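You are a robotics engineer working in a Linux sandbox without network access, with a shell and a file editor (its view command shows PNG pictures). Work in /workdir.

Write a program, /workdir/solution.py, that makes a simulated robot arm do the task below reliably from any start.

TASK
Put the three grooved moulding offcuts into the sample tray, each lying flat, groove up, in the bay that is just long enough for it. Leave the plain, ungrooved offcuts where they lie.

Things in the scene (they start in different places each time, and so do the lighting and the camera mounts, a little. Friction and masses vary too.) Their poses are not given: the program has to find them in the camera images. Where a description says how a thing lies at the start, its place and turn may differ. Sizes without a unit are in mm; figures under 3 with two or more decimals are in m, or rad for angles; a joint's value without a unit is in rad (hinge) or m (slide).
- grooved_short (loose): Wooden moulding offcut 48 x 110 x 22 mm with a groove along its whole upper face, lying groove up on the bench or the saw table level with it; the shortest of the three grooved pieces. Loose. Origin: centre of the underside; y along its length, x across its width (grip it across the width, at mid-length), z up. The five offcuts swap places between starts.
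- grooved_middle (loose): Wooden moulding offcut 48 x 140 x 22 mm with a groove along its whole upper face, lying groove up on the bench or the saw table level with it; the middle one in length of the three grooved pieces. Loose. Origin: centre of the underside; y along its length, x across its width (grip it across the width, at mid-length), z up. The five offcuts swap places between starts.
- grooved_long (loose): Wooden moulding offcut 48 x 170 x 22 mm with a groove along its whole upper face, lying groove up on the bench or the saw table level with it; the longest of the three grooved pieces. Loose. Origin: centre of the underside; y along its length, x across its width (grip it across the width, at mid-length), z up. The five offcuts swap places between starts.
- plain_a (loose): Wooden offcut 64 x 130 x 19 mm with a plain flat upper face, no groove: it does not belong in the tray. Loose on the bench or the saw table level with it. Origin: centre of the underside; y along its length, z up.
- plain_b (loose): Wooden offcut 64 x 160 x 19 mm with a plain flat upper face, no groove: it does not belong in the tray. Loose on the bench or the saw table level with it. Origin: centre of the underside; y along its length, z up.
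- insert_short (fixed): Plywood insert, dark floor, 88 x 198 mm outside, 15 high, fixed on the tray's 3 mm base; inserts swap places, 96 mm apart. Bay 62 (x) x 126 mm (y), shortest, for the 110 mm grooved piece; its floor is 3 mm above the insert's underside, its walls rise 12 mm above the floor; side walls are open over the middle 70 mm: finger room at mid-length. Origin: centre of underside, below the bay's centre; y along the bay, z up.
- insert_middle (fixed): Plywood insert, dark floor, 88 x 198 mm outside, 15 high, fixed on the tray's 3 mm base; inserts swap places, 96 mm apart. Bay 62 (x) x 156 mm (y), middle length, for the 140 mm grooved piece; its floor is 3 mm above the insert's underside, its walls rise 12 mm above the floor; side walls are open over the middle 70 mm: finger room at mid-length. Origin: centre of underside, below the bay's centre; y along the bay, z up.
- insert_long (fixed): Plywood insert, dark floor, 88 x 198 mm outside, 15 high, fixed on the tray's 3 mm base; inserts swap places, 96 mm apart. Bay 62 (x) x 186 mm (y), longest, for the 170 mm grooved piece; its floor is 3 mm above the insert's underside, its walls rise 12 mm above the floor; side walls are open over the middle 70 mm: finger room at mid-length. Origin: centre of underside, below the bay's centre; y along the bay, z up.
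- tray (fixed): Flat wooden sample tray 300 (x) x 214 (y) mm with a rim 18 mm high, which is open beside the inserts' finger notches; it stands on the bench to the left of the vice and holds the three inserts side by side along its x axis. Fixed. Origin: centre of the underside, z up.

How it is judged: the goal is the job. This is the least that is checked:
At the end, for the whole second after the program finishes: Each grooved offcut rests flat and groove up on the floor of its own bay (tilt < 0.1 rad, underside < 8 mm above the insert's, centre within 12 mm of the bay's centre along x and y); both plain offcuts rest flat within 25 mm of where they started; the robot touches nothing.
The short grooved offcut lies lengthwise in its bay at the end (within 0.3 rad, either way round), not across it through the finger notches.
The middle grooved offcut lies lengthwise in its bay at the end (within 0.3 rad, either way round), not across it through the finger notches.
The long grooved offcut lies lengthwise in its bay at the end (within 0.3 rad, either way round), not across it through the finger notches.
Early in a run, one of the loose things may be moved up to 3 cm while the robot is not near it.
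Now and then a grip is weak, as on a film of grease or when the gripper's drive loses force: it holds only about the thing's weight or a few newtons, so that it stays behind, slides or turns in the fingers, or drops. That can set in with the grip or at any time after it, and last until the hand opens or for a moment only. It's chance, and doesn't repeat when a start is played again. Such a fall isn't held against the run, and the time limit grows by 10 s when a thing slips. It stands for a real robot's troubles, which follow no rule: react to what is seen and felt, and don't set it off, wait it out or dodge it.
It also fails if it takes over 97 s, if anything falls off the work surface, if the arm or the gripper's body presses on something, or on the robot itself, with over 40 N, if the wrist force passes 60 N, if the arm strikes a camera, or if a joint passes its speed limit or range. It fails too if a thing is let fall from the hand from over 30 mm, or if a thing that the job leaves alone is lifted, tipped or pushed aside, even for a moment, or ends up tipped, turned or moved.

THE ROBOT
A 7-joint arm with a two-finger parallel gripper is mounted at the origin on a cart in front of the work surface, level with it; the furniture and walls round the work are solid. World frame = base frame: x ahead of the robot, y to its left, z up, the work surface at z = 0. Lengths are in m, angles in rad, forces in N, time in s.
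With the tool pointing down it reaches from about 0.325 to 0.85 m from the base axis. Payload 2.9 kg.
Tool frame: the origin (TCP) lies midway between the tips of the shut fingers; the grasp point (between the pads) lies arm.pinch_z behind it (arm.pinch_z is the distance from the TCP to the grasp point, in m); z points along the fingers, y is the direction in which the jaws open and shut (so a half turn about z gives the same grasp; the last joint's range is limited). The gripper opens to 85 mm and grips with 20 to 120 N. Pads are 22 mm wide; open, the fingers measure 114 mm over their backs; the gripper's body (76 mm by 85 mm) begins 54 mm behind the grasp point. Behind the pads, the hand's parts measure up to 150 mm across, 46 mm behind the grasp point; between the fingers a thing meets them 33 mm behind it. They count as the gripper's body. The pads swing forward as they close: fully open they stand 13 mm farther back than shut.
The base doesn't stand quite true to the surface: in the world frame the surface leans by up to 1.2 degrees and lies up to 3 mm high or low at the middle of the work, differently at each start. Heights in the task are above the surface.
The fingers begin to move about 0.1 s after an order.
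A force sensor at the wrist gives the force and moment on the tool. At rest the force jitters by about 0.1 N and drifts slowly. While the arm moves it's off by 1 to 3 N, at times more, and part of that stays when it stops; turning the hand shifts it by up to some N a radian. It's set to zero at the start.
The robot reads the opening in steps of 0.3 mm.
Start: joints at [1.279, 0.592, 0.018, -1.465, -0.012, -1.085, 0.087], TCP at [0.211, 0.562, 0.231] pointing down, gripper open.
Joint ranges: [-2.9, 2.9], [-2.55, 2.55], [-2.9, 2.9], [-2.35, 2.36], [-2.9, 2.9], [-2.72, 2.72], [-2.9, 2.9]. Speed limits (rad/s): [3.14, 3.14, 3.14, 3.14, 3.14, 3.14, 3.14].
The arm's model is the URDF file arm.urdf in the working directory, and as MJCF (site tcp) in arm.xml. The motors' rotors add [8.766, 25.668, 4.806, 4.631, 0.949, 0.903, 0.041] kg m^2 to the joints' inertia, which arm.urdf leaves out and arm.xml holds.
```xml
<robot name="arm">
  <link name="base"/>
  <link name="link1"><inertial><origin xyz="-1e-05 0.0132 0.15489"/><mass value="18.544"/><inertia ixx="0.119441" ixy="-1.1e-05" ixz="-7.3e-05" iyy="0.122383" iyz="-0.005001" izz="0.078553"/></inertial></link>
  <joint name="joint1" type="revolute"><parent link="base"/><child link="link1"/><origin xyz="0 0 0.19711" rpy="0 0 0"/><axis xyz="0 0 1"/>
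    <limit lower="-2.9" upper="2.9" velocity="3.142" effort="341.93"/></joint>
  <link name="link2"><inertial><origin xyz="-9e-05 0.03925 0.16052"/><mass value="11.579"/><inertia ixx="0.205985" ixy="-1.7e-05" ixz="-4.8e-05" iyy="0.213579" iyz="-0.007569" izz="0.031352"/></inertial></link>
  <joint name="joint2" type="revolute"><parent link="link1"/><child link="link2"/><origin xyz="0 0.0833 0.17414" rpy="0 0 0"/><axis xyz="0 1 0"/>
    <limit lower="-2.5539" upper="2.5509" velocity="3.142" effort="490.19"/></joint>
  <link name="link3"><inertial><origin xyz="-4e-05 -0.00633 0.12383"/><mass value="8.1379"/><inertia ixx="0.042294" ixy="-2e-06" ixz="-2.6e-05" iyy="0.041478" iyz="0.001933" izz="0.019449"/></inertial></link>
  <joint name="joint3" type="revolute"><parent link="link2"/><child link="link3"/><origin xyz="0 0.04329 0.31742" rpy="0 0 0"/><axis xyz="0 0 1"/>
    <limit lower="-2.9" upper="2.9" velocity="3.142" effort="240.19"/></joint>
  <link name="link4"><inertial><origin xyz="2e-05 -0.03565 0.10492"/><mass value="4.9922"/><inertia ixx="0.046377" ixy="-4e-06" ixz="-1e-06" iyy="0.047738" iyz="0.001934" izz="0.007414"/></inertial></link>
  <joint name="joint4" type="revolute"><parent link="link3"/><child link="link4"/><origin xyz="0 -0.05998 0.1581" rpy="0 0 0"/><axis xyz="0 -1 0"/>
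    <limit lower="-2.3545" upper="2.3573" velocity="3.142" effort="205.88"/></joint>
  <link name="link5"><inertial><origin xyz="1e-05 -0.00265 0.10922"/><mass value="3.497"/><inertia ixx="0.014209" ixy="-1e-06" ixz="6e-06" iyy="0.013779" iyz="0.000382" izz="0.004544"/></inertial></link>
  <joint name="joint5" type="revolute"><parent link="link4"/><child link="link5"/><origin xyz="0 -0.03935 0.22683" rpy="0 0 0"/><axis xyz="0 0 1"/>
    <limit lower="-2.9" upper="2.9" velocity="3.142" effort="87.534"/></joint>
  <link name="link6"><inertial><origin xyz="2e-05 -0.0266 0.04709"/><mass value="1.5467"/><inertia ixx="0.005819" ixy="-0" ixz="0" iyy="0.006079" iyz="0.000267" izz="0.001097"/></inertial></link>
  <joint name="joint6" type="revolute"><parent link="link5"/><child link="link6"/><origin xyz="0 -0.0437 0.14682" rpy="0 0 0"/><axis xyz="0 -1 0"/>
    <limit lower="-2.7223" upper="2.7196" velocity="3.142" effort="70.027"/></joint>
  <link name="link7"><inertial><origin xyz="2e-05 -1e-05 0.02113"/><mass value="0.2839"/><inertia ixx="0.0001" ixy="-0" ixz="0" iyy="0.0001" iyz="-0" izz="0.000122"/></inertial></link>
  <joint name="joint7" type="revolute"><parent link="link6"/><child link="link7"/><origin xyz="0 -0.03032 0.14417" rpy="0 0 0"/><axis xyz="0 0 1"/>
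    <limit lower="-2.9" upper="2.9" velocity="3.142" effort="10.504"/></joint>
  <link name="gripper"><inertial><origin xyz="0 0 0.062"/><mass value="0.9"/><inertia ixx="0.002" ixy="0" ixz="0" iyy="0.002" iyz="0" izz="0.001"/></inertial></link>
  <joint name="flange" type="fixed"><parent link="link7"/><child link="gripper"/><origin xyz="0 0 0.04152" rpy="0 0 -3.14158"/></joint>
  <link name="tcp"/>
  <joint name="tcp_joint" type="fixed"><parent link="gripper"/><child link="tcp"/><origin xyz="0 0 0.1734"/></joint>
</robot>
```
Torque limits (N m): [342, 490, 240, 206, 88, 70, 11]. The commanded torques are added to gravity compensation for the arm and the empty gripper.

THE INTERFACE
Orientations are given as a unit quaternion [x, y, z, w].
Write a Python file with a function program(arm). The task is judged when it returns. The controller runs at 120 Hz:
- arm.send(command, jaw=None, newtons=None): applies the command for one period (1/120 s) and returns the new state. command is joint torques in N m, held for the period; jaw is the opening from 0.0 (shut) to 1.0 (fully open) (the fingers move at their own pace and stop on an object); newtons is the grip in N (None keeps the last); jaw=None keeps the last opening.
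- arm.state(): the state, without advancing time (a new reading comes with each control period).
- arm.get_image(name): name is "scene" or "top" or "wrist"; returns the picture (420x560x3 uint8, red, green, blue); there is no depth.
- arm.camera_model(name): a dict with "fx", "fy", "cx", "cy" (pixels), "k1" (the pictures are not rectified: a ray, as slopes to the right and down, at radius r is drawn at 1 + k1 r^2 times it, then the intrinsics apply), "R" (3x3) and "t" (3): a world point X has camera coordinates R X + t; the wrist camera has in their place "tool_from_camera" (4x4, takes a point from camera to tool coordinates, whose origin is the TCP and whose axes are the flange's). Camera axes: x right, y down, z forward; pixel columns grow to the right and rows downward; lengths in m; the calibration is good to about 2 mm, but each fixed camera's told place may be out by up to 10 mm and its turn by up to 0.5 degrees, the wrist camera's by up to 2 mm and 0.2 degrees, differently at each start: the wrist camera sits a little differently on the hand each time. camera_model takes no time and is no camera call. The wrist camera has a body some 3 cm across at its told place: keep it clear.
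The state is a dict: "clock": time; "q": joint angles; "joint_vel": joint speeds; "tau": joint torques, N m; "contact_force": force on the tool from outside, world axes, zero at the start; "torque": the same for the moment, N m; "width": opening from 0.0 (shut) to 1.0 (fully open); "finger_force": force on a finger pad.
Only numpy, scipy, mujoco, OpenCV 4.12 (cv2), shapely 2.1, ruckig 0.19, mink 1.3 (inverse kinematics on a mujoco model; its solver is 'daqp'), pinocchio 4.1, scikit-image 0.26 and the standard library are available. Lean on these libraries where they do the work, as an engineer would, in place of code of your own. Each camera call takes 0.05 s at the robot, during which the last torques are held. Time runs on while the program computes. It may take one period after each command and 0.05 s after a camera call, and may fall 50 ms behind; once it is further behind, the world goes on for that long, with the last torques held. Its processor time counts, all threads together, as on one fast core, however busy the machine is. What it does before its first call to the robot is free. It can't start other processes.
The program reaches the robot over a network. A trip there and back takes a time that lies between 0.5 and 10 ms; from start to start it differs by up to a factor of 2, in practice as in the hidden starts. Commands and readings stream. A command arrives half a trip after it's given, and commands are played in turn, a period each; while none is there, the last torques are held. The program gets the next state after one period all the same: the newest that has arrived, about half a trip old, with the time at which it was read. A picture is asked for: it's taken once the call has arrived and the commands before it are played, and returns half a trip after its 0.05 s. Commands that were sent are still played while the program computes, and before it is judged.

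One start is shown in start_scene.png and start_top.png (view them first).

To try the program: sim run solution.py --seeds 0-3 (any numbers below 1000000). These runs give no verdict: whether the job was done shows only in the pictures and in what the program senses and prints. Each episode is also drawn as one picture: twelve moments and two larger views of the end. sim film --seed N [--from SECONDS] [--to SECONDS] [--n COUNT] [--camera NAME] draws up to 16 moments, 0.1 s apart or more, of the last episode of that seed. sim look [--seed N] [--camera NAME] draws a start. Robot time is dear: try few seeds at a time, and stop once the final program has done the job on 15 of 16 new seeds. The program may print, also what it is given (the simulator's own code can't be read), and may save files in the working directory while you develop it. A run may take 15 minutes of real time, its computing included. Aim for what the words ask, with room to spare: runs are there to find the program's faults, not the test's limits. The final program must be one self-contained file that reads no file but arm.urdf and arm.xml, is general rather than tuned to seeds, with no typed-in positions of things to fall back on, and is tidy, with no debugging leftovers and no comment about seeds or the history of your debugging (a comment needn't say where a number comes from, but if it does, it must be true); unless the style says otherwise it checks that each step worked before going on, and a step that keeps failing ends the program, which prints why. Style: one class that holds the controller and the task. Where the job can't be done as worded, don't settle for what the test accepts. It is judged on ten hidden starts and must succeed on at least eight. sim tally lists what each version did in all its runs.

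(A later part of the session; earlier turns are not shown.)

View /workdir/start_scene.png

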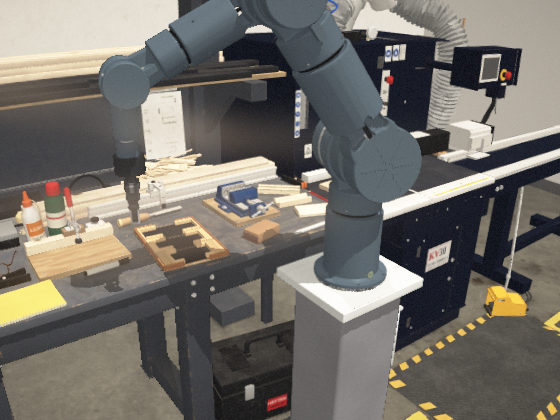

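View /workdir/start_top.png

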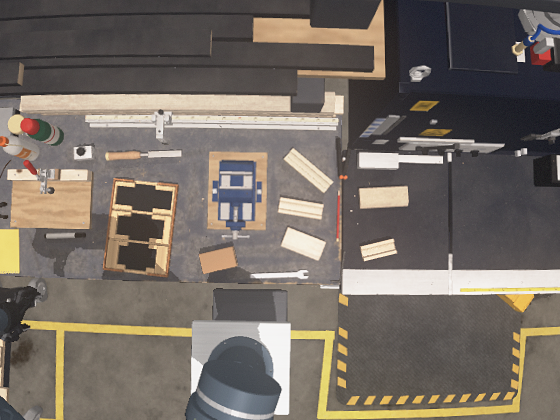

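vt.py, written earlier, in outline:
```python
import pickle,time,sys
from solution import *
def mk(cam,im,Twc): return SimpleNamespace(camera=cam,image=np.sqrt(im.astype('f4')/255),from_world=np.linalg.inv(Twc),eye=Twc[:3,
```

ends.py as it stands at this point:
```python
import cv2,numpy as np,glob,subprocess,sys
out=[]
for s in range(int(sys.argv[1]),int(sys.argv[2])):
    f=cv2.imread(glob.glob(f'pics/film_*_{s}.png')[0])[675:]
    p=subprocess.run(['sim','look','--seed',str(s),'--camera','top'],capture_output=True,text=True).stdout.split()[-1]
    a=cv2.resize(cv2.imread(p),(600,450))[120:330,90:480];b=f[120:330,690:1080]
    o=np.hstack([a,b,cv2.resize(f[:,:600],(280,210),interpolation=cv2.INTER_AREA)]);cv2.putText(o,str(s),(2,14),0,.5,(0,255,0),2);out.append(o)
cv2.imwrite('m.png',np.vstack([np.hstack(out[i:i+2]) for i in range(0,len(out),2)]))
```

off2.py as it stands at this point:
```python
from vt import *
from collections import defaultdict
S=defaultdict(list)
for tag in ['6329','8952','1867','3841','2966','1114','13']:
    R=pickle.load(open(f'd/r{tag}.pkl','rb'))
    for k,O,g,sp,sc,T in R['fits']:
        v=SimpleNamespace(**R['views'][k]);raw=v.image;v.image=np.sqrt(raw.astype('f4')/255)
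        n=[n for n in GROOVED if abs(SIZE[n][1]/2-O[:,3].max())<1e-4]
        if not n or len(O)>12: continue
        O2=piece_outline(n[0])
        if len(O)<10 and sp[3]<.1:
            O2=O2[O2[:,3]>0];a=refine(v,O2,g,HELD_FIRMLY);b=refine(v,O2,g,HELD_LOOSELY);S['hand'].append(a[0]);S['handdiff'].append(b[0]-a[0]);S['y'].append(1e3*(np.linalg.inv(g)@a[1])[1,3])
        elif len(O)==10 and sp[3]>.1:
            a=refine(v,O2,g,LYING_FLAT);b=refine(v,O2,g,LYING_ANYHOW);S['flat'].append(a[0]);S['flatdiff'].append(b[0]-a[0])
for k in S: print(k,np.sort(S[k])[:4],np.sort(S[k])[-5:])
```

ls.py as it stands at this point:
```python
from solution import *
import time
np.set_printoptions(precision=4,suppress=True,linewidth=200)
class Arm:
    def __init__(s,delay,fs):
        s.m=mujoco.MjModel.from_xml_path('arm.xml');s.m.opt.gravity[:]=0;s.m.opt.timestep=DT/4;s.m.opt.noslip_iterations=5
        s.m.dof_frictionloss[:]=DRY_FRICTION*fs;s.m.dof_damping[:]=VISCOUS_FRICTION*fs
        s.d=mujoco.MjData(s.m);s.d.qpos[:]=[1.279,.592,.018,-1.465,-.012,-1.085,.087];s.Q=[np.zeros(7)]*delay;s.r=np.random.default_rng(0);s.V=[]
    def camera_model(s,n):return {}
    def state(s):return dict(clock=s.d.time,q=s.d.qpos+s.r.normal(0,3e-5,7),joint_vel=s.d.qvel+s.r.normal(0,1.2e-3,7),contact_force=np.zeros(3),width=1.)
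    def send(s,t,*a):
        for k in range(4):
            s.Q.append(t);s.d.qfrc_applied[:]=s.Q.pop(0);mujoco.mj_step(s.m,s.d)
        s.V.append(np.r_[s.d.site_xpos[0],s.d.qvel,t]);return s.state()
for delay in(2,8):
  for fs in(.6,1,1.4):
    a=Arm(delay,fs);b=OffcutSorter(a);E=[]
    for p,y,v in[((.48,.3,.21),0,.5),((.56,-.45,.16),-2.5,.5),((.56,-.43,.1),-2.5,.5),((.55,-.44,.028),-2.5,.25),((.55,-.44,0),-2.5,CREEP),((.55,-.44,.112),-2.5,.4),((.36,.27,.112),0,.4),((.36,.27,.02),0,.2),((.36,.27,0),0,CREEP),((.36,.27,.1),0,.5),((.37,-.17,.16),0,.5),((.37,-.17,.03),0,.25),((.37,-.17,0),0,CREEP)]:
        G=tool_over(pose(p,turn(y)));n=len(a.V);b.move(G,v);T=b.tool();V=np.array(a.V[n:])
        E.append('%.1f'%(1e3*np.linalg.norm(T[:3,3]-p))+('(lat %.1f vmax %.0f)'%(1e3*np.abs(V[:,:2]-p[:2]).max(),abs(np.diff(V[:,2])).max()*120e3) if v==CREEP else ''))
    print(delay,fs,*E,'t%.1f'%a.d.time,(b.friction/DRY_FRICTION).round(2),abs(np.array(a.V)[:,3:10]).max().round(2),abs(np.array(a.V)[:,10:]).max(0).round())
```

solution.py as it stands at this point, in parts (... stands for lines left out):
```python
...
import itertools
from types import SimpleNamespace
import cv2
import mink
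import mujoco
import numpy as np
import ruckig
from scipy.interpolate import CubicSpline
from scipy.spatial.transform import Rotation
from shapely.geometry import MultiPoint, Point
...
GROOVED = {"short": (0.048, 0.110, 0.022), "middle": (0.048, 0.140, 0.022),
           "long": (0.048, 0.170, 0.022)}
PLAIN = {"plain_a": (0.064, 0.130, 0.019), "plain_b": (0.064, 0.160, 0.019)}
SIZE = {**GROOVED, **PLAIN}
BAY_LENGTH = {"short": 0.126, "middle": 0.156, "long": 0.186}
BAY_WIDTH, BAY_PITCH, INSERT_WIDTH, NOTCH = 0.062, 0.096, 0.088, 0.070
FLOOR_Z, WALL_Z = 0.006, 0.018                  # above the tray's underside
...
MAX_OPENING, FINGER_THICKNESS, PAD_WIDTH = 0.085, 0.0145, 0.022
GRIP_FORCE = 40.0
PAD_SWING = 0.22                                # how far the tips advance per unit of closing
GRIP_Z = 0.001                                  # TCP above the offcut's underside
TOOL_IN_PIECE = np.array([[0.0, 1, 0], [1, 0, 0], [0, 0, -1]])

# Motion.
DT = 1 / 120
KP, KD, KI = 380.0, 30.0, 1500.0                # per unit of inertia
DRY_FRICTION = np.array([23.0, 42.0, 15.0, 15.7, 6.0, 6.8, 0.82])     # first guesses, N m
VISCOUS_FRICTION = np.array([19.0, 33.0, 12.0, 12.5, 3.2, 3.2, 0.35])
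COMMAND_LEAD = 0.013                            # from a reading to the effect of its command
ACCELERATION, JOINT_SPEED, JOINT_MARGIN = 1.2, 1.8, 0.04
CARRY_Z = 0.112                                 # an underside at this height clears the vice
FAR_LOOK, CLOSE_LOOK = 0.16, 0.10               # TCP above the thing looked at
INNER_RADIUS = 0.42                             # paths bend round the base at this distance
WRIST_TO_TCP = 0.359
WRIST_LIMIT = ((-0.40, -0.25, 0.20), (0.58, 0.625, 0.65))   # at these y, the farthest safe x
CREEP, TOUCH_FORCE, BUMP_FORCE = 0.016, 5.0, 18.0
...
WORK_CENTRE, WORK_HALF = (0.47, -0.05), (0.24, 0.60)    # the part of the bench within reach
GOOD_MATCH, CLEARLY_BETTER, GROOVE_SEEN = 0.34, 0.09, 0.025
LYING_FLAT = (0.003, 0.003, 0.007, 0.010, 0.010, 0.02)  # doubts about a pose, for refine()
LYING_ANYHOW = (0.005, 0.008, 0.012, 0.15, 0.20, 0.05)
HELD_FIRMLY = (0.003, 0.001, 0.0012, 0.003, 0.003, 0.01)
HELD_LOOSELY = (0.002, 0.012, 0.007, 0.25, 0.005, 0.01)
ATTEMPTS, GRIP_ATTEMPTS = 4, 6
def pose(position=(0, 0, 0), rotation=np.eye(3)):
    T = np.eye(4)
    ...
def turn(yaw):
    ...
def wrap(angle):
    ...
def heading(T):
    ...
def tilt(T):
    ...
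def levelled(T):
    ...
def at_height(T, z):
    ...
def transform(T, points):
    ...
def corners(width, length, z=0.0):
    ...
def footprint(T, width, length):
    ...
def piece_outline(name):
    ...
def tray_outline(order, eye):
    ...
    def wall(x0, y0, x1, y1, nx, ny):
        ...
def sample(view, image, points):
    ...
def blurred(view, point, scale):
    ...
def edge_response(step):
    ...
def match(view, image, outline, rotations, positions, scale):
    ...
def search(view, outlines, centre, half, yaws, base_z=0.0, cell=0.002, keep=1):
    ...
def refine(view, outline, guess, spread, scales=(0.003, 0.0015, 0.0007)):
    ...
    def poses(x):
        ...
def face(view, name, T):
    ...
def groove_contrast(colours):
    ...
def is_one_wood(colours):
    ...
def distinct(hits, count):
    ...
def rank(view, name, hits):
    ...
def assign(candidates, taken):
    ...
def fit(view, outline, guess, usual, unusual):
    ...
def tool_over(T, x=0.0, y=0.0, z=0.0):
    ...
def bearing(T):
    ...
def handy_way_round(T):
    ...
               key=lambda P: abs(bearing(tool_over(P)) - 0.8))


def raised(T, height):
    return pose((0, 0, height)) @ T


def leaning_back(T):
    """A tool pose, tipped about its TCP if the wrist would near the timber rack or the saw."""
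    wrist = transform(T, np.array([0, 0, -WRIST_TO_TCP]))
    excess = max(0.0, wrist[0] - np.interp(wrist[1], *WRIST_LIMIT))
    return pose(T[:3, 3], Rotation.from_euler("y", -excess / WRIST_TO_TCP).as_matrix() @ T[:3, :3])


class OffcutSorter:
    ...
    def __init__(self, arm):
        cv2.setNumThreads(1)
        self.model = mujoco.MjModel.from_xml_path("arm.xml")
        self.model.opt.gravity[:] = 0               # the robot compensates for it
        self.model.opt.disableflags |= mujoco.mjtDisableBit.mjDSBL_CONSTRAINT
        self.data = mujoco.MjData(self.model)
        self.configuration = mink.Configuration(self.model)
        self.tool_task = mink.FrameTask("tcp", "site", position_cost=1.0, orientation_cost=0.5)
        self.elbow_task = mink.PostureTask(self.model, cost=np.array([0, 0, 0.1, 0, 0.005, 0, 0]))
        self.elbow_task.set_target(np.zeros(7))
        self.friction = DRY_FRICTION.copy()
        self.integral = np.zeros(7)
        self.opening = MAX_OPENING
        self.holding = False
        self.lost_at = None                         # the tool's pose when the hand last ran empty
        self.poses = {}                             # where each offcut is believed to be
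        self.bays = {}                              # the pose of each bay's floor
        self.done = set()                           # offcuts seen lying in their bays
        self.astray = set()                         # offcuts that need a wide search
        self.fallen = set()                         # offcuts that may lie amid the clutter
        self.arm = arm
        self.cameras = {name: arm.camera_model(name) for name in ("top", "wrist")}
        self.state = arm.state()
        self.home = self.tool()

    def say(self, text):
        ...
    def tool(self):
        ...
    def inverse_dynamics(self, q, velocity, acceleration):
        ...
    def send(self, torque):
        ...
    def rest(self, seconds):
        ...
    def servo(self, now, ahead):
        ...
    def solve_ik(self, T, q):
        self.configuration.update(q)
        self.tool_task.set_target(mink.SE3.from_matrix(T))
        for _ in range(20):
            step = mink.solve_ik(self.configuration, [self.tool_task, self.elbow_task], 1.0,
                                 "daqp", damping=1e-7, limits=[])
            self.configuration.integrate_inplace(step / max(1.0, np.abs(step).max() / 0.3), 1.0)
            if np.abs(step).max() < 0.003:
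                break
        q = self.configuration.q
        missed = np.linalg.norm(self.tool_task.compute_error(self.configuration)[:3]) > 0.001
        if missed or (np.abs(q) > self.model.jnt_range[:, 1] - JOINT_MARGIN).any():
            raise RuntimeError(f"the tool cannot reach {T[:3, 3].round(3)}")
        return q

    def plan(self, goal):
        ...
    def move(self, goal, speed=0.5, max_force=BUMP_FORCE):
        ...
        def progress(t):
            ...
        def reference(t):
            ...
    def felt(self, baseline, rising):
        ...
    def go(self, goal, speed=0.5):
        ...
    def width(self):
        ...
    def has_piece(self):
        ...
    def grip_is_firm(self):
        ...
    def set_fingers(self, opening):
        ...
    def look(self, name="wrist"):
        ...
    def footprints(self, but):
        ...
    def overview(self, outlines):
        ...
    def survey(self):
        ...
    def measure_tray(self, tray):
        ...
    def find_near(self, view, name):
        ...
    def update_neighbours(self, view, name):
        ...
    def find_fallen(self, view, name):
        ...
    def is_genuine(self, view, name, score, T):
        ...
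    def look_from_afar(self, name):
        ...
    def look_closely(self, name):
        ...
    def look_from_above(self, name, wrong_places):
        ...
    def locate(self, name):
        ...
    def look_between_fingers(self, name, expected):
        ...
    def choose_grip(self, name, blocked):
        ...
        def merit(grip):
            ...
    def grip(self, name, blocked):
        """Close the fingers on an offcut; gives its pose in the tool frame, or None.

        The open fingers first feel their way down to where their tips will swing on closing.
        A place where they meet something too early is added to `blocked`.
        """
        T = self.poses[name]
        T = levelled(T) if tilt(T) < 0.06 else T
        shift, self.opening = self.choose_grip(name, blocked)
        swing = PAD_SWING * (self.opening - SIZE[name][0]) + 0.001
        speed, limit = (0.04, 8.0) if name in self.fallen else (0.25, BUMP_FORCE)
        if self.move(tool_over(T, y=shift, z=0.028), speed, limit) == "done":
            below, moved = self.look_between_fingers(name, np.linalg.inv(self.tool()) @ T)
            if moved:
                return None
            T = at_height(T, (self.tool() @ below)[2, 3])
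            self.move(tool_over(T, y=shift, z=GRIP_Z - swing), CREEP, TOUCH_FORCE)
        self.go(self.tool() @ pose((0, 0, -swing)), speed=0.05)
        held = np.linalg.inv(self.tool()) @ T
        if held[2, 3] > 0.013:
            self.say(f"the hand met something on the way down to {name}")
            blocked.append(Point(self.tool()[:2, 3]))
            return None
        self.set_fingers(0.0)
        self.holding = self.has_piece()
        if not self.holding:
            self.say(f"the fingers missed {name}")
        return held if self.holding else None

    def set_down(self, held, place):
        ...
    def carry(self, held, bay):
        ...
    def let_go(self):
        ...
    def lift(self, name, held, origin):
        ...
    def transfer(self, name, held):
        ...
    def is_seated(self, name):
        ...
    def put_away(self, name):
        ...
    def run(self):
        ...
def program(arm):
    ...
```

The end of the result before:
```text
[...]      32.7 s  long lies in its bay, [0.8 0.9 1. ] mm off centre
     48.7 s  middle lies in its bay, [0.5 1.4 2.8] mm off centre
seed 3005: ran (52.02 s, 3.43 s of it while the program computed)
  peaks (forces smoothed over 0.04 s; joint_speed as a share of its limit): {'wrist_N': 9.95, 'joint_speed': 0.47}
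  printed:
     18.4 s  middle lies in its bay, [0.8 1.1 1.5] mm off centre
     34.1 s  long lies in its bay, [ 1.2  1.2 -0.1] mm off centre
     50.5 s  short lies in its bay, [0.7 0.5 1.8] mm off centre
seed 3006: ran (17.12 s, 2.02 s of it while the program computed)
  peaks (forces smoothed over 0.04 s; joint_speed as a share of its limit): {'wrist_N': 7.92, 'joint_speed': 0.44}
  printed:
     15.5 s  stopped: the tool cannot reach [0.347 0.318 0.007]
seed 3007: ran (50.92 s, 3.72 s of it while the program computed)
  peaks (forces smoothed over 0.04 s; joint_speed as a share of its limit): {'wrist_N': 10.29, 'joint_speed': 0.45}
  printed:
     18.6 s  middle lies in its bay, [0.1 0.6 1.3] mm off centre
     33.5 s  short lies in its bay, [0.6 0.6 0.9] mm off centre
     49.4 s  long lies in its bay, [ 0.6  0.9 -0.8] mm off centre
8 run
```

```bash
cd /workdir; sed 's/raise RuntimeError(f"the tool cannot reach/print(repr(T),q,self.state["q"],missed,step); raise RuntimeError(f"the tool cannot reach/' solution.py | cat - hook.py > dev.py; sim run dev.py --seeds 3006; cp $(ls pics/film_*_3006.png | sort -V | head -1) m.png
```

View /workdir/m.png

```text
seed 3006: ran (17.55 s, 2.51 s of it while the program computed)
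  peaks (forces smoothed over 0.04 s; joint_speed as a share of its limit): {'wrist_N': 7.76, 'joint_speed': 0.44}
  printed:
      3.4 s  tray at [0.44  0.314 0.002], bays middle, short, long
      6.6 s     close middle True [ 0.6836 -0.19    0.0024] tilt 0.002 scores [0.78, 0.78, 0.78, 0.42, 0.42] g 0.179
      6.6 s     grip (0.0, 0.062)
      7.7 s     hand [-0.1  0.7 -0.1] tilt 0.000 scores [0.78, 0.78]
      9.7 s     move v=0.016 touched err [ 0.3 -0.4  2.3] F [-1.  -0.1  3. ] lean 0.154
     11.3 s     hand [-4.   0.9 -1. ] tilt 0.000 scores [0.79, 0.79]
     14.3 s     hand [-0.  -0.6 -0.7] tilt 0.001 scores [0.71, 0.69]
    array([[ 0.044 ,  0.9872,  0.1533,  0.3474],
           [ 0.999 , -0.0422, -0.0146,  0.3181],
           [-0.0079,  0.1538, -0.9881,  0.0067],
           [ 0.    ,  0.    ,  0.    ,  1.    ]]) [ 0.856   0.7413 -0.0165 -2.2604 -1.1395 -0.1238  0.4486] [ 0.9087  0.6912 -0.0074 -2.2169 -0.7004 -0.1941  0.0611] True [-0.0007 -0.0001  0.0004 -0.0004 -0.0029 -0.0001  0.0025]
     15.9 s  stopped: the tool cannot reach [0.347 0.318 0.007]
    rec 3621 [0.99 1.01 0.98 0.97 0.92 1.02 0.99]
seed 3006 drawn, picture: /workdir/pics/film_48_3006.png
1 run
```

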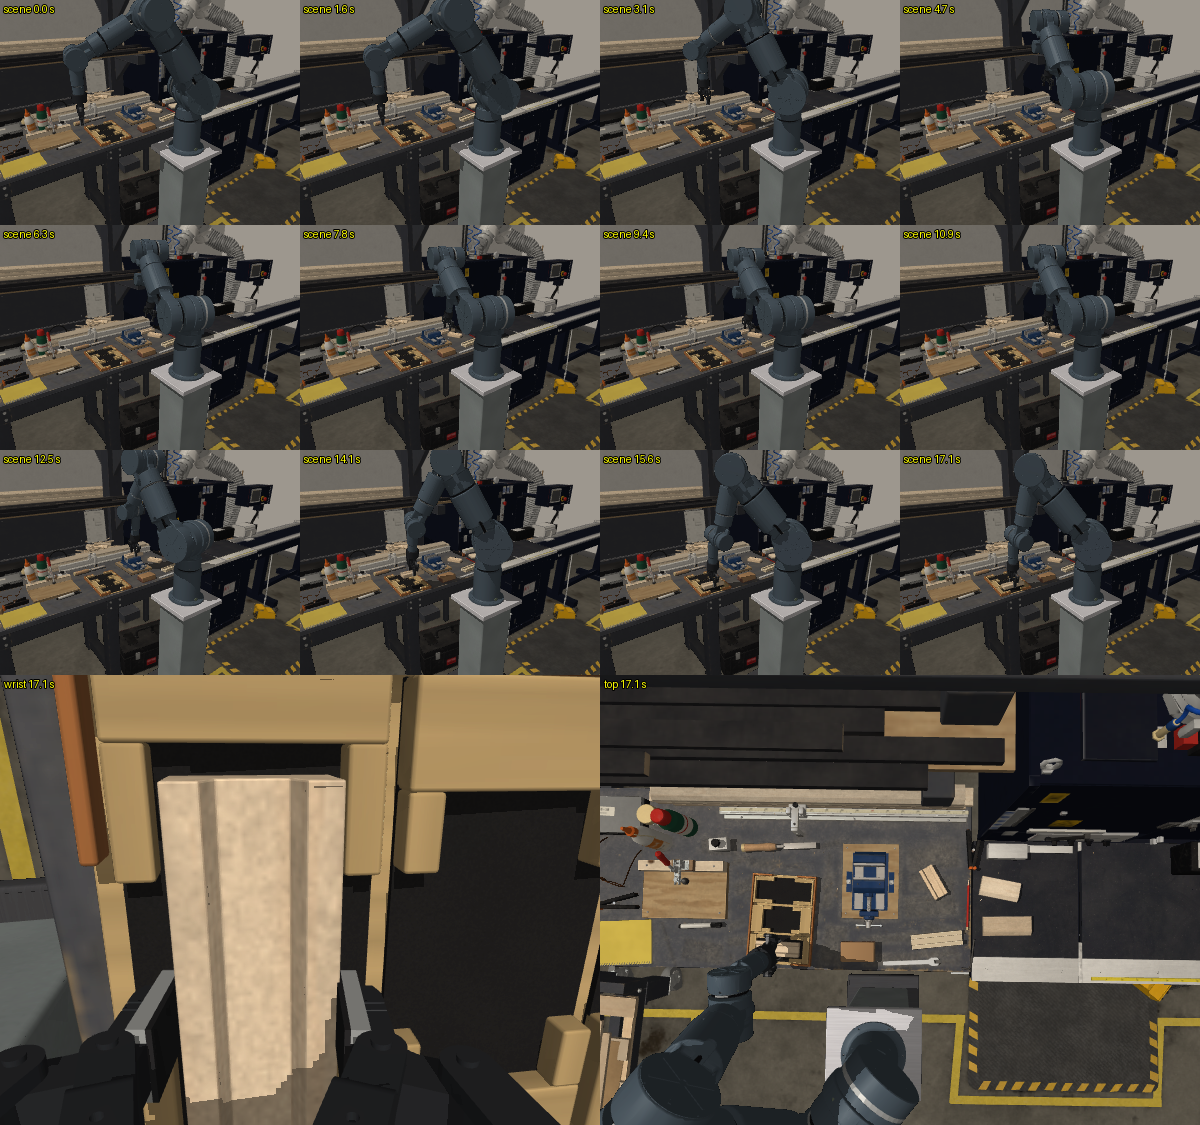

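```bash
cd /workdir; python3 - <<'E'
s=open('solution.py').read()
def rep(a,b):
    global s
    assert s.count(a)==1,a
    s=s.replace(a,b)
rep('''        self.elbow_task = mink.PostureTask(self.model, cost=np.array([0, 0, 0.1, 0, 0.005, 0, 0]))
''','''        self.elbow_task = mink.PostureTask(self.model, cost=0.003 * np.array([0, 0, 1, 0, 1, 0, 0]))
''')
rep('''def leaning_back(T):''','''def squared_up(held):
    """An offcut's pose in the tool frame once the jaws have rolled its sides parallel to them."""
    middle = pose((0, 0, 0.011))
    roll = Rotation.from_euler("y", np.arctan(held[2, 0] / held[2, 2])).as_matrix()
    return held @ middle @ pose(rotation=roll) @ np.linalg.inv(middle)


def leaning_back(T):''')
rep("return held if self.holding else None","return squared_up(held) if self.holding else None")
open('solution.py','w').write(s)
E
cat > ik.py <<'E'
from vt import *
for tag,ks in(('3621',(5,6)),('4013',(11,12))):
    R=pickle.load(open(f'd/r{tag}.pkl','rb'))
    for k,O,g,sp,sc,T in R['fits']:
        if k in ks and sp[3]<.1:
            v=SimpleNamespace(**R['views'][k]);v.image=np.sqrt(v.image.astype('f4')/255)
            h=np.linalg.inv(v.tool)@g;a=refine(v,O,v.tool@squared_up(h),sp);b=refine(v,O,g,(.003,.002,.002,.003,.1,.01))
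            print(tag,k,'rolled %.3f squared %.3f'%(sc,a[0]),'roll assumed %.3f fitted %.3f'%(h[2,0],(np.linalg.inv(v.tool)@b[1])[2,0]),squared_up(h)[2,0].round(5))
exec(open('ls.py').read().split('for delay in')[0])
a=Arm(5,1.);b=OffcutSorter(a);rng=np.random.default_rng(1);Q=[];bad=0;n=0;rate=0
def hop(G):
    global rate
    p,l=b.plan(leaning_back(G));q=p(np.linspace(0,1,20));Q.append(q);b.state=dict(b.state,q=q[-1])
    for x in q[::3]:
        b.state['q']=x;T=b.tool();W.append(transform(T,np.array([0,0,-WRIST_TO_TCP])))
    b.state['q']=q[-1]
q0=b.state['q'].copy();W=[]
for i in range(500):
    b.state=dict(b.state,q=q0.copy())
    p=[(rng.uniform(.62,.71),rng.uniform(-.26,-.12)),(rng.uniform(.35,.42),rng.uniform(-.25,-.12)),(rng.uniform(.29,.61),rng.uniform(-.55,-.35))][i%3]
    T=handy_way_round(pose((*p,rng.uniform(-.01,.01)),turn(rng.uniform(-3,3))));bay=pose((rng.choice([.335,.35,.6]),rng.uniform(.23,.38),rng.uniform(-.005,.015)),turn(rng.uniform(-.25,.25)))
    try:
        hop(tool_over(pose((.47,.3,0)),z=.21));hop(tool_over(T,z=.16));hop(tool_over(T,-.011,-.03,.1));hop(tool_over(T,z=.028));hop(tool_over(T,z=-.005))
        h=squared_up(np.linalg.inv(b.tool())@T);ih=np.linalg.inv(h)
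        for P in(at_height(T,.112),at_height(bay,.112),raised(bay,.018),raised(bay,-.018)): hop(P@ih)
        hop(raised(b.tool(),.05));hop(tool_over(bay,-.011,-.03,.1))
    except RuntimeError as e: bad+=1;print(e,T[:3,3],bay[:3,3])
Q=np.vstack(Q);W=np.array(W);print(bad,Q.min(0),Q.max(0),'wrist x over limit',(W[:,0]-np.interp(W[:,1],*WRIST_LIMIT)).max())
E
python3 ik.py; python3 ls.py | cut -c1-200 | head -2
```

```text
3621 5 rolled 0.788 squared 0.786 roll assumed 0.154 fitted 0.137 0.0
3621 6 rolled 0.708 squared 0.705 roll assumed 0.154 fitted 0.149 -0.0
4013 11 rolled 0.748 squared 0.751 roll assumed 0.118 fitted 0.060 -0.0
4013 12 rolled 0.675 squared 0.685 roll assumed 0.118 fitted 0.131 -0.0
the tool cannot reach [0.335 0.277 0.012] [ 0.7027 -0.2571 -0.0099] [ 0.335   0.2771 -0.0013]
the tool cannot reach [0.335 0.267 0.036] [ 0.7067 -0.2285 -0.0086] [ 0.335   0.2675 -0.0002]
the tool cannot reach [0.334 0.252 0.043] [ 0.7015 -0.2515 -0.0017] [0.335  0.2515 0.0092]
3 [-1.0051  0.292  -0.1123 -2.3123 -0.0929 -1.3634 -2.4214] [ 1.279   1.2601  0.3092 -0.6872  0.2629  0.0177  0.9675] wrist x over limit 0.0009811943871685935
2 0.6 0.3 0.2 0.2 0.1 0.2(lat 0.3 vmax 17) 0.2 0.2 0.2 0.1(lat 0.3 vmax 17) 0.3 0.3 0.3 0.2(lat 0.6 vmax 17) t19.5 [0.44 0.51 0.85 0.57 0.93 0.53 0.48] 1.36 [ 62. 113.  19.  33.   7.   8.   1.]
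2 1 0.3 0.2 0.3 0.1 0.3(lat 0.4 vmax 17) 0.1 0.1 0.2 0.1(lat 0.3 vmax 17) 0.2 0.3 0.3 0.3(lat 0.5 vmax 17) t17.7 [1.01 1.02 1.   1.01 1.   1.   1.  ] 1.39 [ 78. 135.  22.  43.   6.  11.   1.]
```

```bash
cd /workdir; sed -i 's/= 1.2, 1.8, 0.04$/= 1.2, 1.8, 0.025/; s/"""An offcut.s pose in the tool frame once the jaws have rolled its sides parallel to them."""/"""A gripped offcut'"'"'s pose in the tool frame, taking its sides to be parallel to the jaws."""/' solution.py; grep -n -A1 "def squared_up\|^ACCEL" solution.py; python3 ik.py | tail -3; sim run solution.py --seeds 3006 | grep -v "drawn\|tray at"
```

```text
41:ACCELERATION, JOINT_SPEED, JOINT_MARGIN = 1.2, 1.8, 0.025
42-CARRY_Z = 0.112                                 # an underside at this height clears the vice
--
336:def squared_up(held):
337-    """A gripped offcut's pose in the tool frame, taking its sides to be parallel to the jaws."""
4013 12 rolled 0.675 squared 0.685 roll assumed 0.118 fitted 0.131 -0.0
the tool cannot reach [0.334 0.252 0.022] [ 0.7015 -0.2515 -0.0017] [0.335  0.2515 0.0092]
1 [-1.0051  0.292  -0.1123 -2.3282 -0.0929 -1.3634 -2.4214] [ 1.279   1.2601  0.3092 -0.6872  0.2629  0.0636  0.9675] wrist x over limit 0.0009811943871685935
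seed 3006: ran (49.61 s, 3.48 s of it while the program computed)
  peaks (forces smoothed over 0.04 s; joint_speed as a share of its limit): {'wrist_N': 10.88, 'joint_speed': 0.44}
  printed:
     18.6 s  middle lies in its bay, [-2.   0.5  2. ] mm off centre
     33.4 s  short lies in its bay, [-0.2 -0.9  1.8] mm off centre
     48.0 s  long lies in its bay, [ 1.   0.6 -0.3] mm off centre
1 run
```

```bash
cd /workdir; sim run solution.py --seeds 4000-4007 | grep -v "drawn\|tray at"
```

```text
seed 4000: ran (51.97 s, 4.09 s of it while the program computed)
  peaks (forces smoothed over 0.04 s; joint_speed as a share of its limit): {'wrist_N': 10.54, 'joint_speed': 0.49}
  printed:
     18.7 s  short lies in its bay, [1.  0.3 1.6] mm off centre
     34.4 s  long lies in its bay, [ 0.9  0.8 -0.7] mm off centre
     50.5 s  middle lies in its bay, [0.9 1.3 1.7] mm off centre
seed 4001: ran (50.08 s, 3.68 s of it while the program computed)
  peaks (forces smoothed over 0.04 s; joint_speed as a share of its limit): {'wrist_N': 8.44, 'joint_speed': 0.4}
  printed:
     18.6 s  long lies in its bay, [ 0.8  1.1 -0.8] mm off centre
     33.0 s  short lies in its bay, [0.4 1.  1.5] mm off centre
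     48.5 s  middle lies in its bay, [0.5 0.8 1.3] mm off centre
seed 4002: ran (58.93 s, 4.76 s of it while the program computed)
  peaks (forces smoothed over 0.04 s; joint_speed as a share of its limit): {'wrist_N': 7.22, 'joint_speed': 0.5}
  printed:
     18.3 s  middle lies in its bay, [0.1 1.  2.6] mm off centre
     33.2 s  short lies in its bay, [0.8 0.2 2.8] mm off centre
     41.5 s  long did not come up in a firm grip
     57.4 s  long lies in its bay, [0.6 0.5 0. ] mm off centre
seed 4003: ran (67.45 s, 5.0 s of it while the program computed)
  peaks (forces smoothed over 0.04 s; joint_speed as a share of its limit): {'wrist_N': 9.31, 'joint_speed': 0.46}
  printed:
     18.5 s  middle lies in its bay, [0.9 0.4 2. ] mm off centre
     26.3 s  short did not come up in a firm grip
     34.4 s  short did not come up in a firm grip
     49.6 s  short lies in its bay, [0.4 1.2 2. ] mm off centre
     65.9 s  long lies in its bay, [ 1.  -0.8  5.5] mm off centre
seed 4004: ran (51.27 s, 2.98 s of it while the program computed)
  peaks (forces smoothed over 0.04 s; joint_speed as a share of its limit): {'wrist_N': 9.12, 'joint_speed': 0.42}
  printed:
     18.6 s  long lies in its bay, [1.1 0.8 0.1] mm off centre
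     34.0 s  short lies in its bay, [0.5 1.  2.9] mm off centre
     49.8 s  middle lies in its bay, [0.7 1.  2.5] mm off centre
seed 4005: ran (51.23 s, 4.03 s of it while the program computed)
  peaks (forces smoothed over 0.04 s; joint_speed as a share of its limit): {'wrist_N': 11.55, 'joint_speed': 0.48}
  printed:
     18.9 s  long lies in its bay, [ 1.1  1.2 -0.6] mm off centre
     34.1 s  middle lies in its bay, [0.8 1.4 1.8] mm off centre
     49.7 s  short lies in its bay, [0.9 1.3 1. ] mm off centre
seed 4006: ran (50.59 s, 3.99 s of it while the program computed)
  peaks (forces smoothed over 0.04 s; joint_speed as a share of its limit): {'wrist_N': 12.22, 'joint_speed': 0.42}
  printed:
     19.1 s  long lies in its bay, [ 1.   1.1 -0. ] mm off centre
     33.8 s  middle lies in its bay, [1.2 1.7 2.3] mm off centre
     49.1 s  short lies in its bay, [0.2 1.3 2.1] mm off centre
seed 4007: ran (51.82 s, 4.15 s of it while the program computed)
  peaks (forces smoothed over 0.04 s; joint_speed as a share of its limit): {'wrist_N': 9.85, 'joint_speed': 0.44}
  printed:
     18.9 s  short lies in its bay, [0.5 0.7 1.5] mm off centre
     34.3 s  long lies in its bay, [ 1.   0.9 -0.6] mm off centre
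     50.3 s  middle lies in its bay, [0.2 0.3 1.5] mm off centre
8 run
```

```bash
cd /workdir; sim run solution.py --seeds 4008-4015 | grep -v "drawn\|tray at"; python3 ends.py 4000 4016; sim tally | tail -6
```

View /workdir/m.png

```text
seed 4008: ran (52.36 s, 4.3 s of it while the program computed)
  peaks (forces smoothed over 0.04 s; joint_speed as a share of its limit): {'wrist_N': 8.04, 'joint_speed': 0.48}
  printed:
     18.8 s  middle lies in its bay, [0.4 0.1 2.4] mm off centre
     34.1 s  short lies in its bay, [-0.2  0.5  2.5] mm off centre
     50.8 s  long lies in its bay, [0.8 0.5 0.5] mm off centre
seed 4009: ran (51.79 s, 4.36 s of it while the program computed)
  peaks (forces smoothed over 0.04 s; joint_speed as a share of its limit): {'wrist_N': 7.34, 'joint_speed': 0.44}
  printed:
     18.6 s  short lies in its bay, [1.2 1.2 2.4] mm off centre
     33.9 s  middle lies in its bay, [0.9 0.8 2. ] mm off centre
     50.3 s  long lies in its bay, [ 1.2  0.9 -0.6] mm off centre
seed 4010: ran (51.86 s, 4.63 s of it while the program computed)
  peaks (forces smoothed over 0.04 s; joint_speed as a share of its limit): {'wrist_N': 9.86, 'joint_speed': 0.5}
  printed:
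     18.4 s  short lies in its bay, [0.6 1.4 2.1] mm off centre
     34.4 s  middle lies in its bay, [0.7 1.2 3.5] mm off centre
     50.3 s  long lies in its bay, [ 1.1 -0.6  6. ] mm off centre
seed 4011: ran (60.78 s, 5.03 s of it while the program computed)
  peaks (forces smoothed over 0.04 s; joint_speed as a share of its limit): {'wrist_N': 10.92, 'joint_speed': 0.45}
  printed:
     19.6 s  long lies in its bay, [ 1.   1.1 -0.6] mm off centre
     34.5 s  short lies in its bay, [0.7 1.2 0.7] mm off centre
     43.0 s  middle did not come up in a firm grip
     59.3 s  middle lies in its bay, [1.  1.  2.2] mm off centre
seed 4012: ran (52.48 s, 3.47 s of it while the program computed)
  peaks (forces smoothed over 0.04 s; joint_speed as a share of its limit): {'wrist_N': 8.95, 'joint_speed': 0.47}
  printed:
     18.6 s  middle lies in its bay, [1.  1.3 0.3] mm off centre
     34.5 s  short lies in its bay, [ 0.1  1.5 -1.3] mm off centre
     50.9 s  long lies in its bay, [ 0.8  0.7 -0.7] mm off centre
seed 4013: ran (52.19 s, 3.31 s of it while the program computed)
  peaks (forces smoothed over 0.04 s; joint_speed as a share of its limit): {'wrist_N': 9.98, 'joint_speed': 0.46}
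  printed:
     18.0 s  short lies in its bay, [0.1 1.5 0.2] mm off centre
     34.9 s  middle lies in its bay, [ 1.3  0.4 -2.6] mm off centre
     50.7 s  long lies in its bay, [0.9 1.2 0.4] mm off centre
seed 4014: ran (50.34 s, 3.51 s of it while the program computed)
  peaks (forces smoothed over 0.04 s; joint_speed as a share of its limit): {'wrist_N': 9.48, 'joint_speed': 0.53}
  printed:
     18.4 s  short lies in its bay, [1.8 1.  2.3] mm off centre
     32.9 s  middle lies in its bay, [1.  0.1 1.5] mm off centre
     48.8 s  long lies in its bay, [ 0.9  0.6 -0.2] mm off centre
seed 4015: ran (51.19 s, 3.38 s of it while the program computed)
  peaks (forces smoothed over 0.04 s; joint_speed as a share of its limit): {'wrist_N': 9.99, 'joint_speed': 0.5}
  printed:
     18.6 s  short lies in its bay, [0.5 1.2 2.9] mm off centre
     33.4 s  middle lies in its bay, [0.6 0.3 2.4] mm off centre
     49.7 s  long lies in its bay, [1.1 0.9 0.2] mm off centre
8 run
version 11, solution.py: 16 runs, on seeds 2000-2015; peak wrist force 15 N, highest fall 0 mm, largest shift of a thing to be left alone 0 mm
version 12, dev.py: 2 runs, on seeds 5,2010; peak wrist force 12 N, highest fall 1 mm, largest shift of a thing to be left alone 0 mm
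version 13, dev.py: 1 runs, on seeds 2010; peak wrist force 10 N, highest fall 0 mm, largest shift of a thing to be left alone 0 mm
version 14, solution.py: 8 runs, on seeds 3000-3007; peak wrist force 12 N, highest fall 0 mm, largest shift of a thing to be left alone 0 mm
version 15, dev.py: 1 runs, on seeds 3006; peak wrist force 8 N, highest fall 0 mm, largest shift of a thing to be left alone 0 mm
version 16, solution.py as it stands: 17 runs, on seeds 3006,4000-4015; peak wrist force 12 N, highest fall 6 mm, largest shift of a thing to be left alone 0 mm
```

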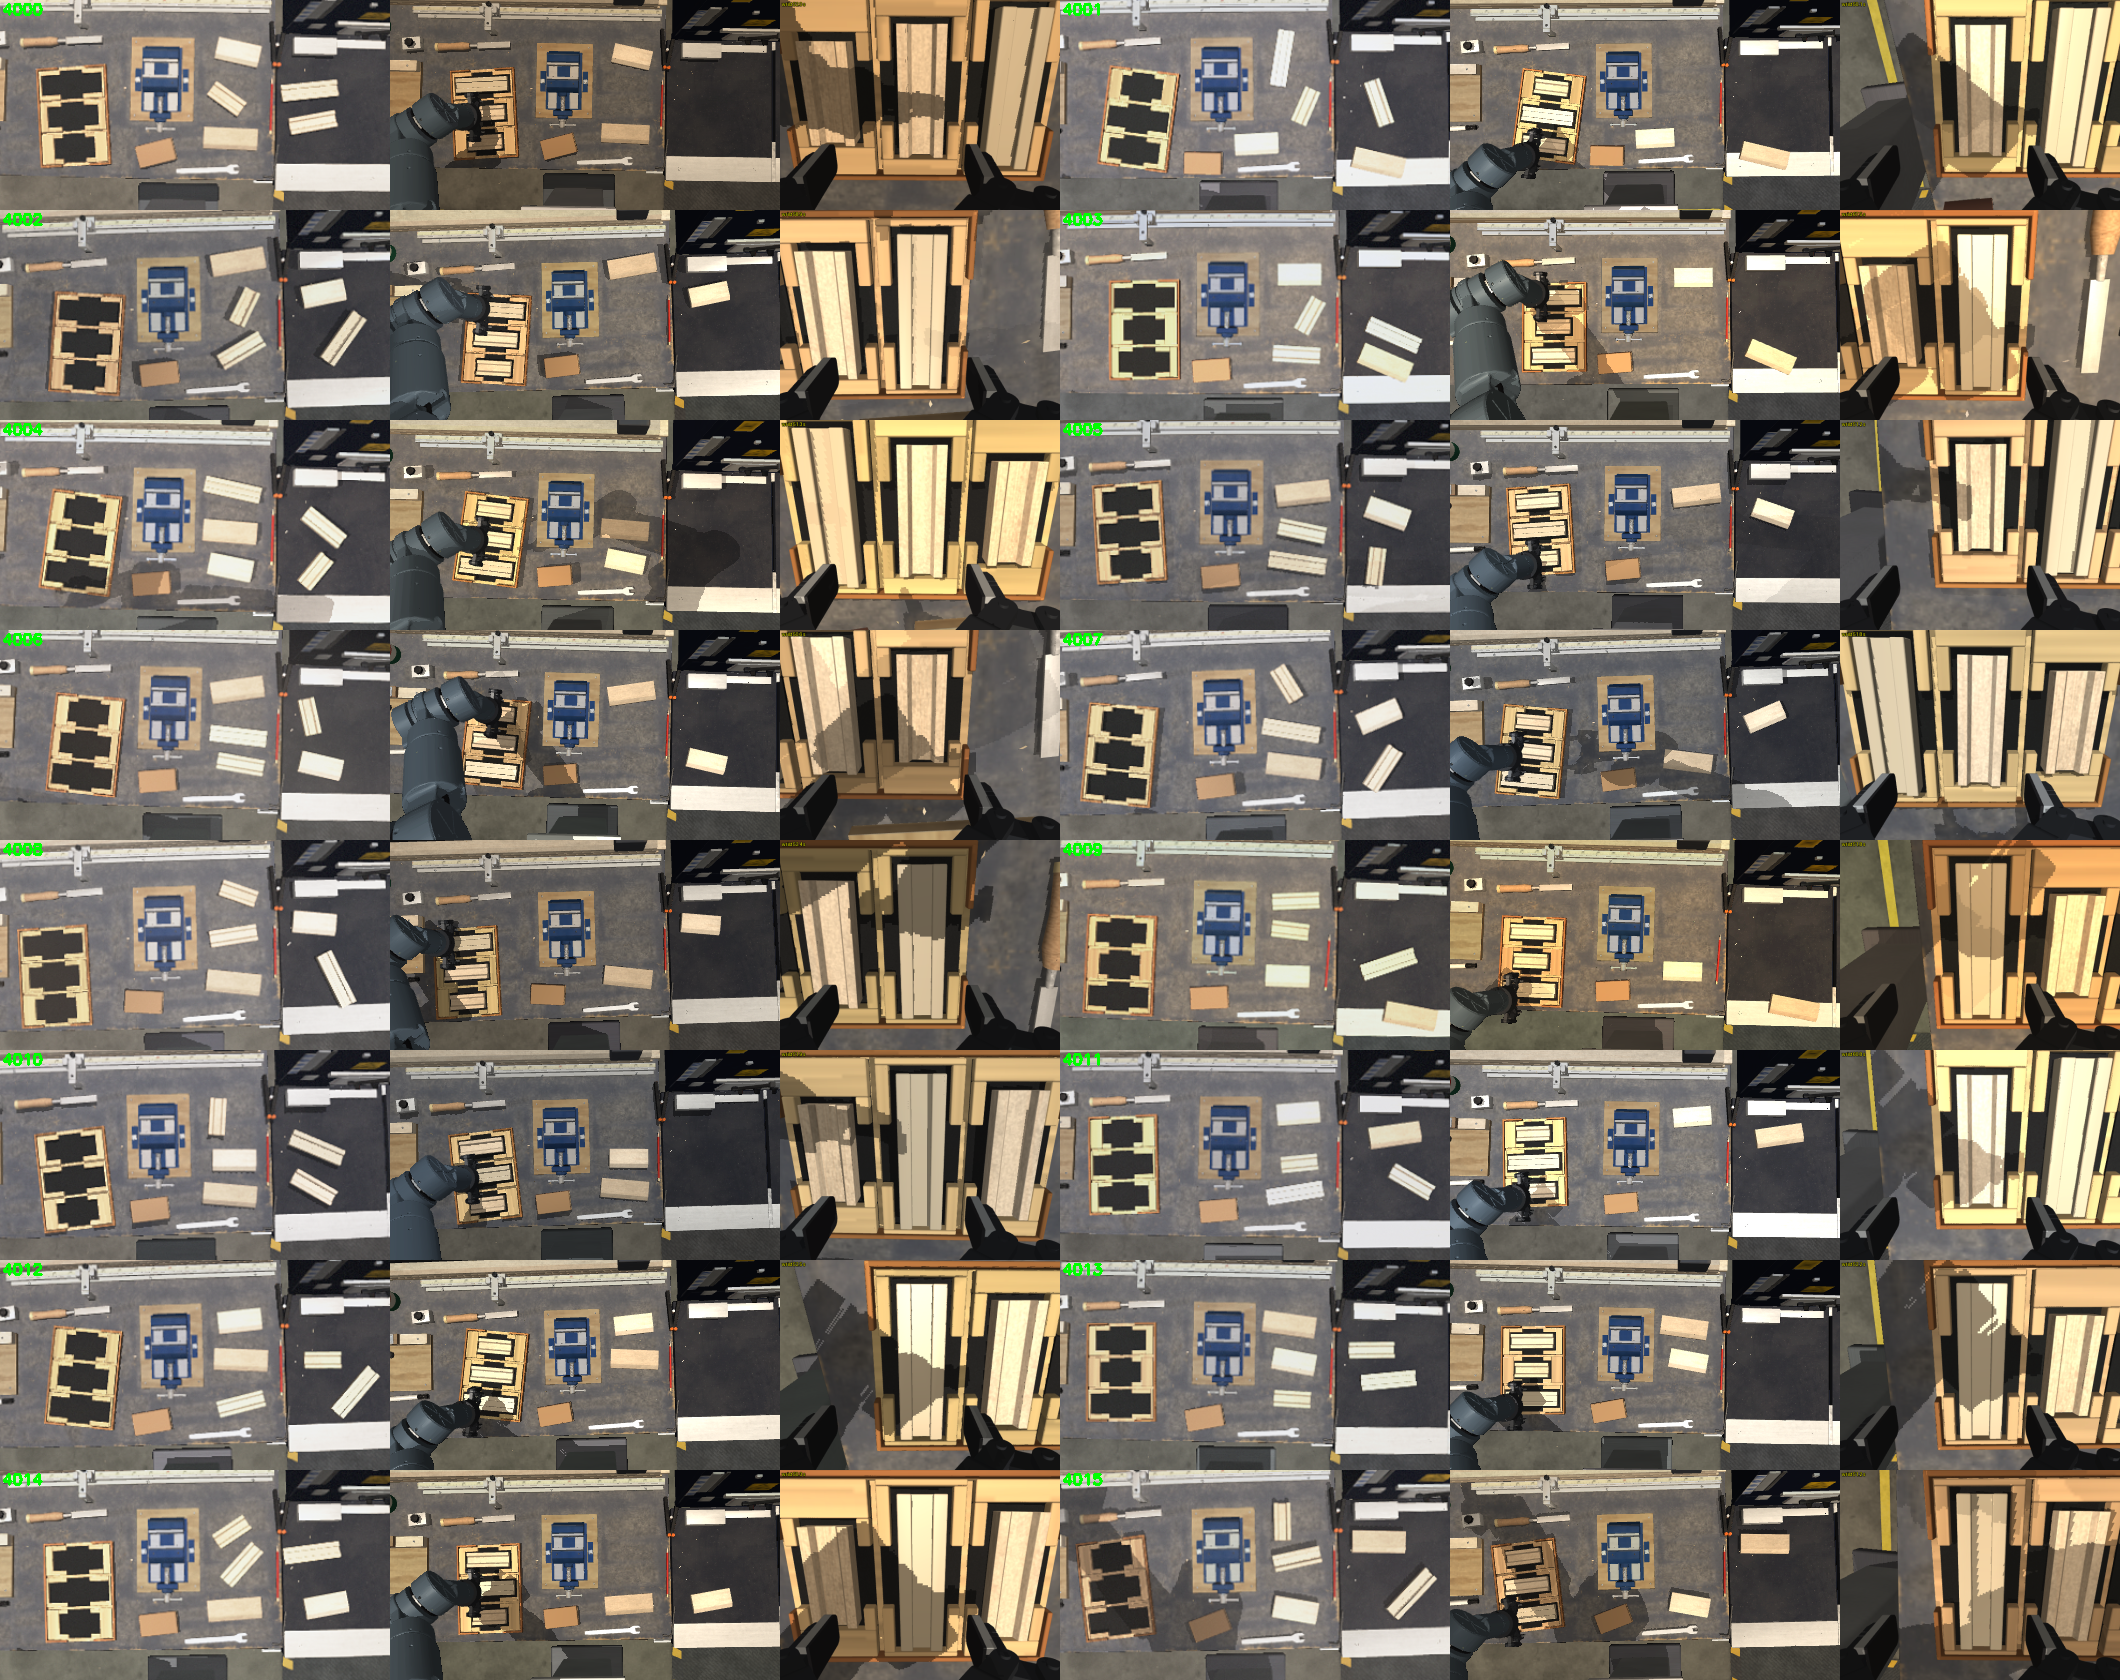

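```bash
cd /workdir; rm -rf d __pycache__ a.png b.png m*.png an.py base.py collect.py dev.py drop.py ends.py hook.py ik.py ls.py off*.py ortho.py probe.py show.py tri.py v11.py vt*.py; ls; grep -n -i "seed\|debug\|open(" solution.py; sim tally | tail -1
```

```text
arm.urdf
arm.xml
pics
solution.py
start_scene.png
start_top.png
version 16, solution.py as it stands: 17 runs, on seeds 3006,4000-4015; peak wrist force 12 N, highest fall 6 mm, largest shift of a thing to be left alone 0 mm
```

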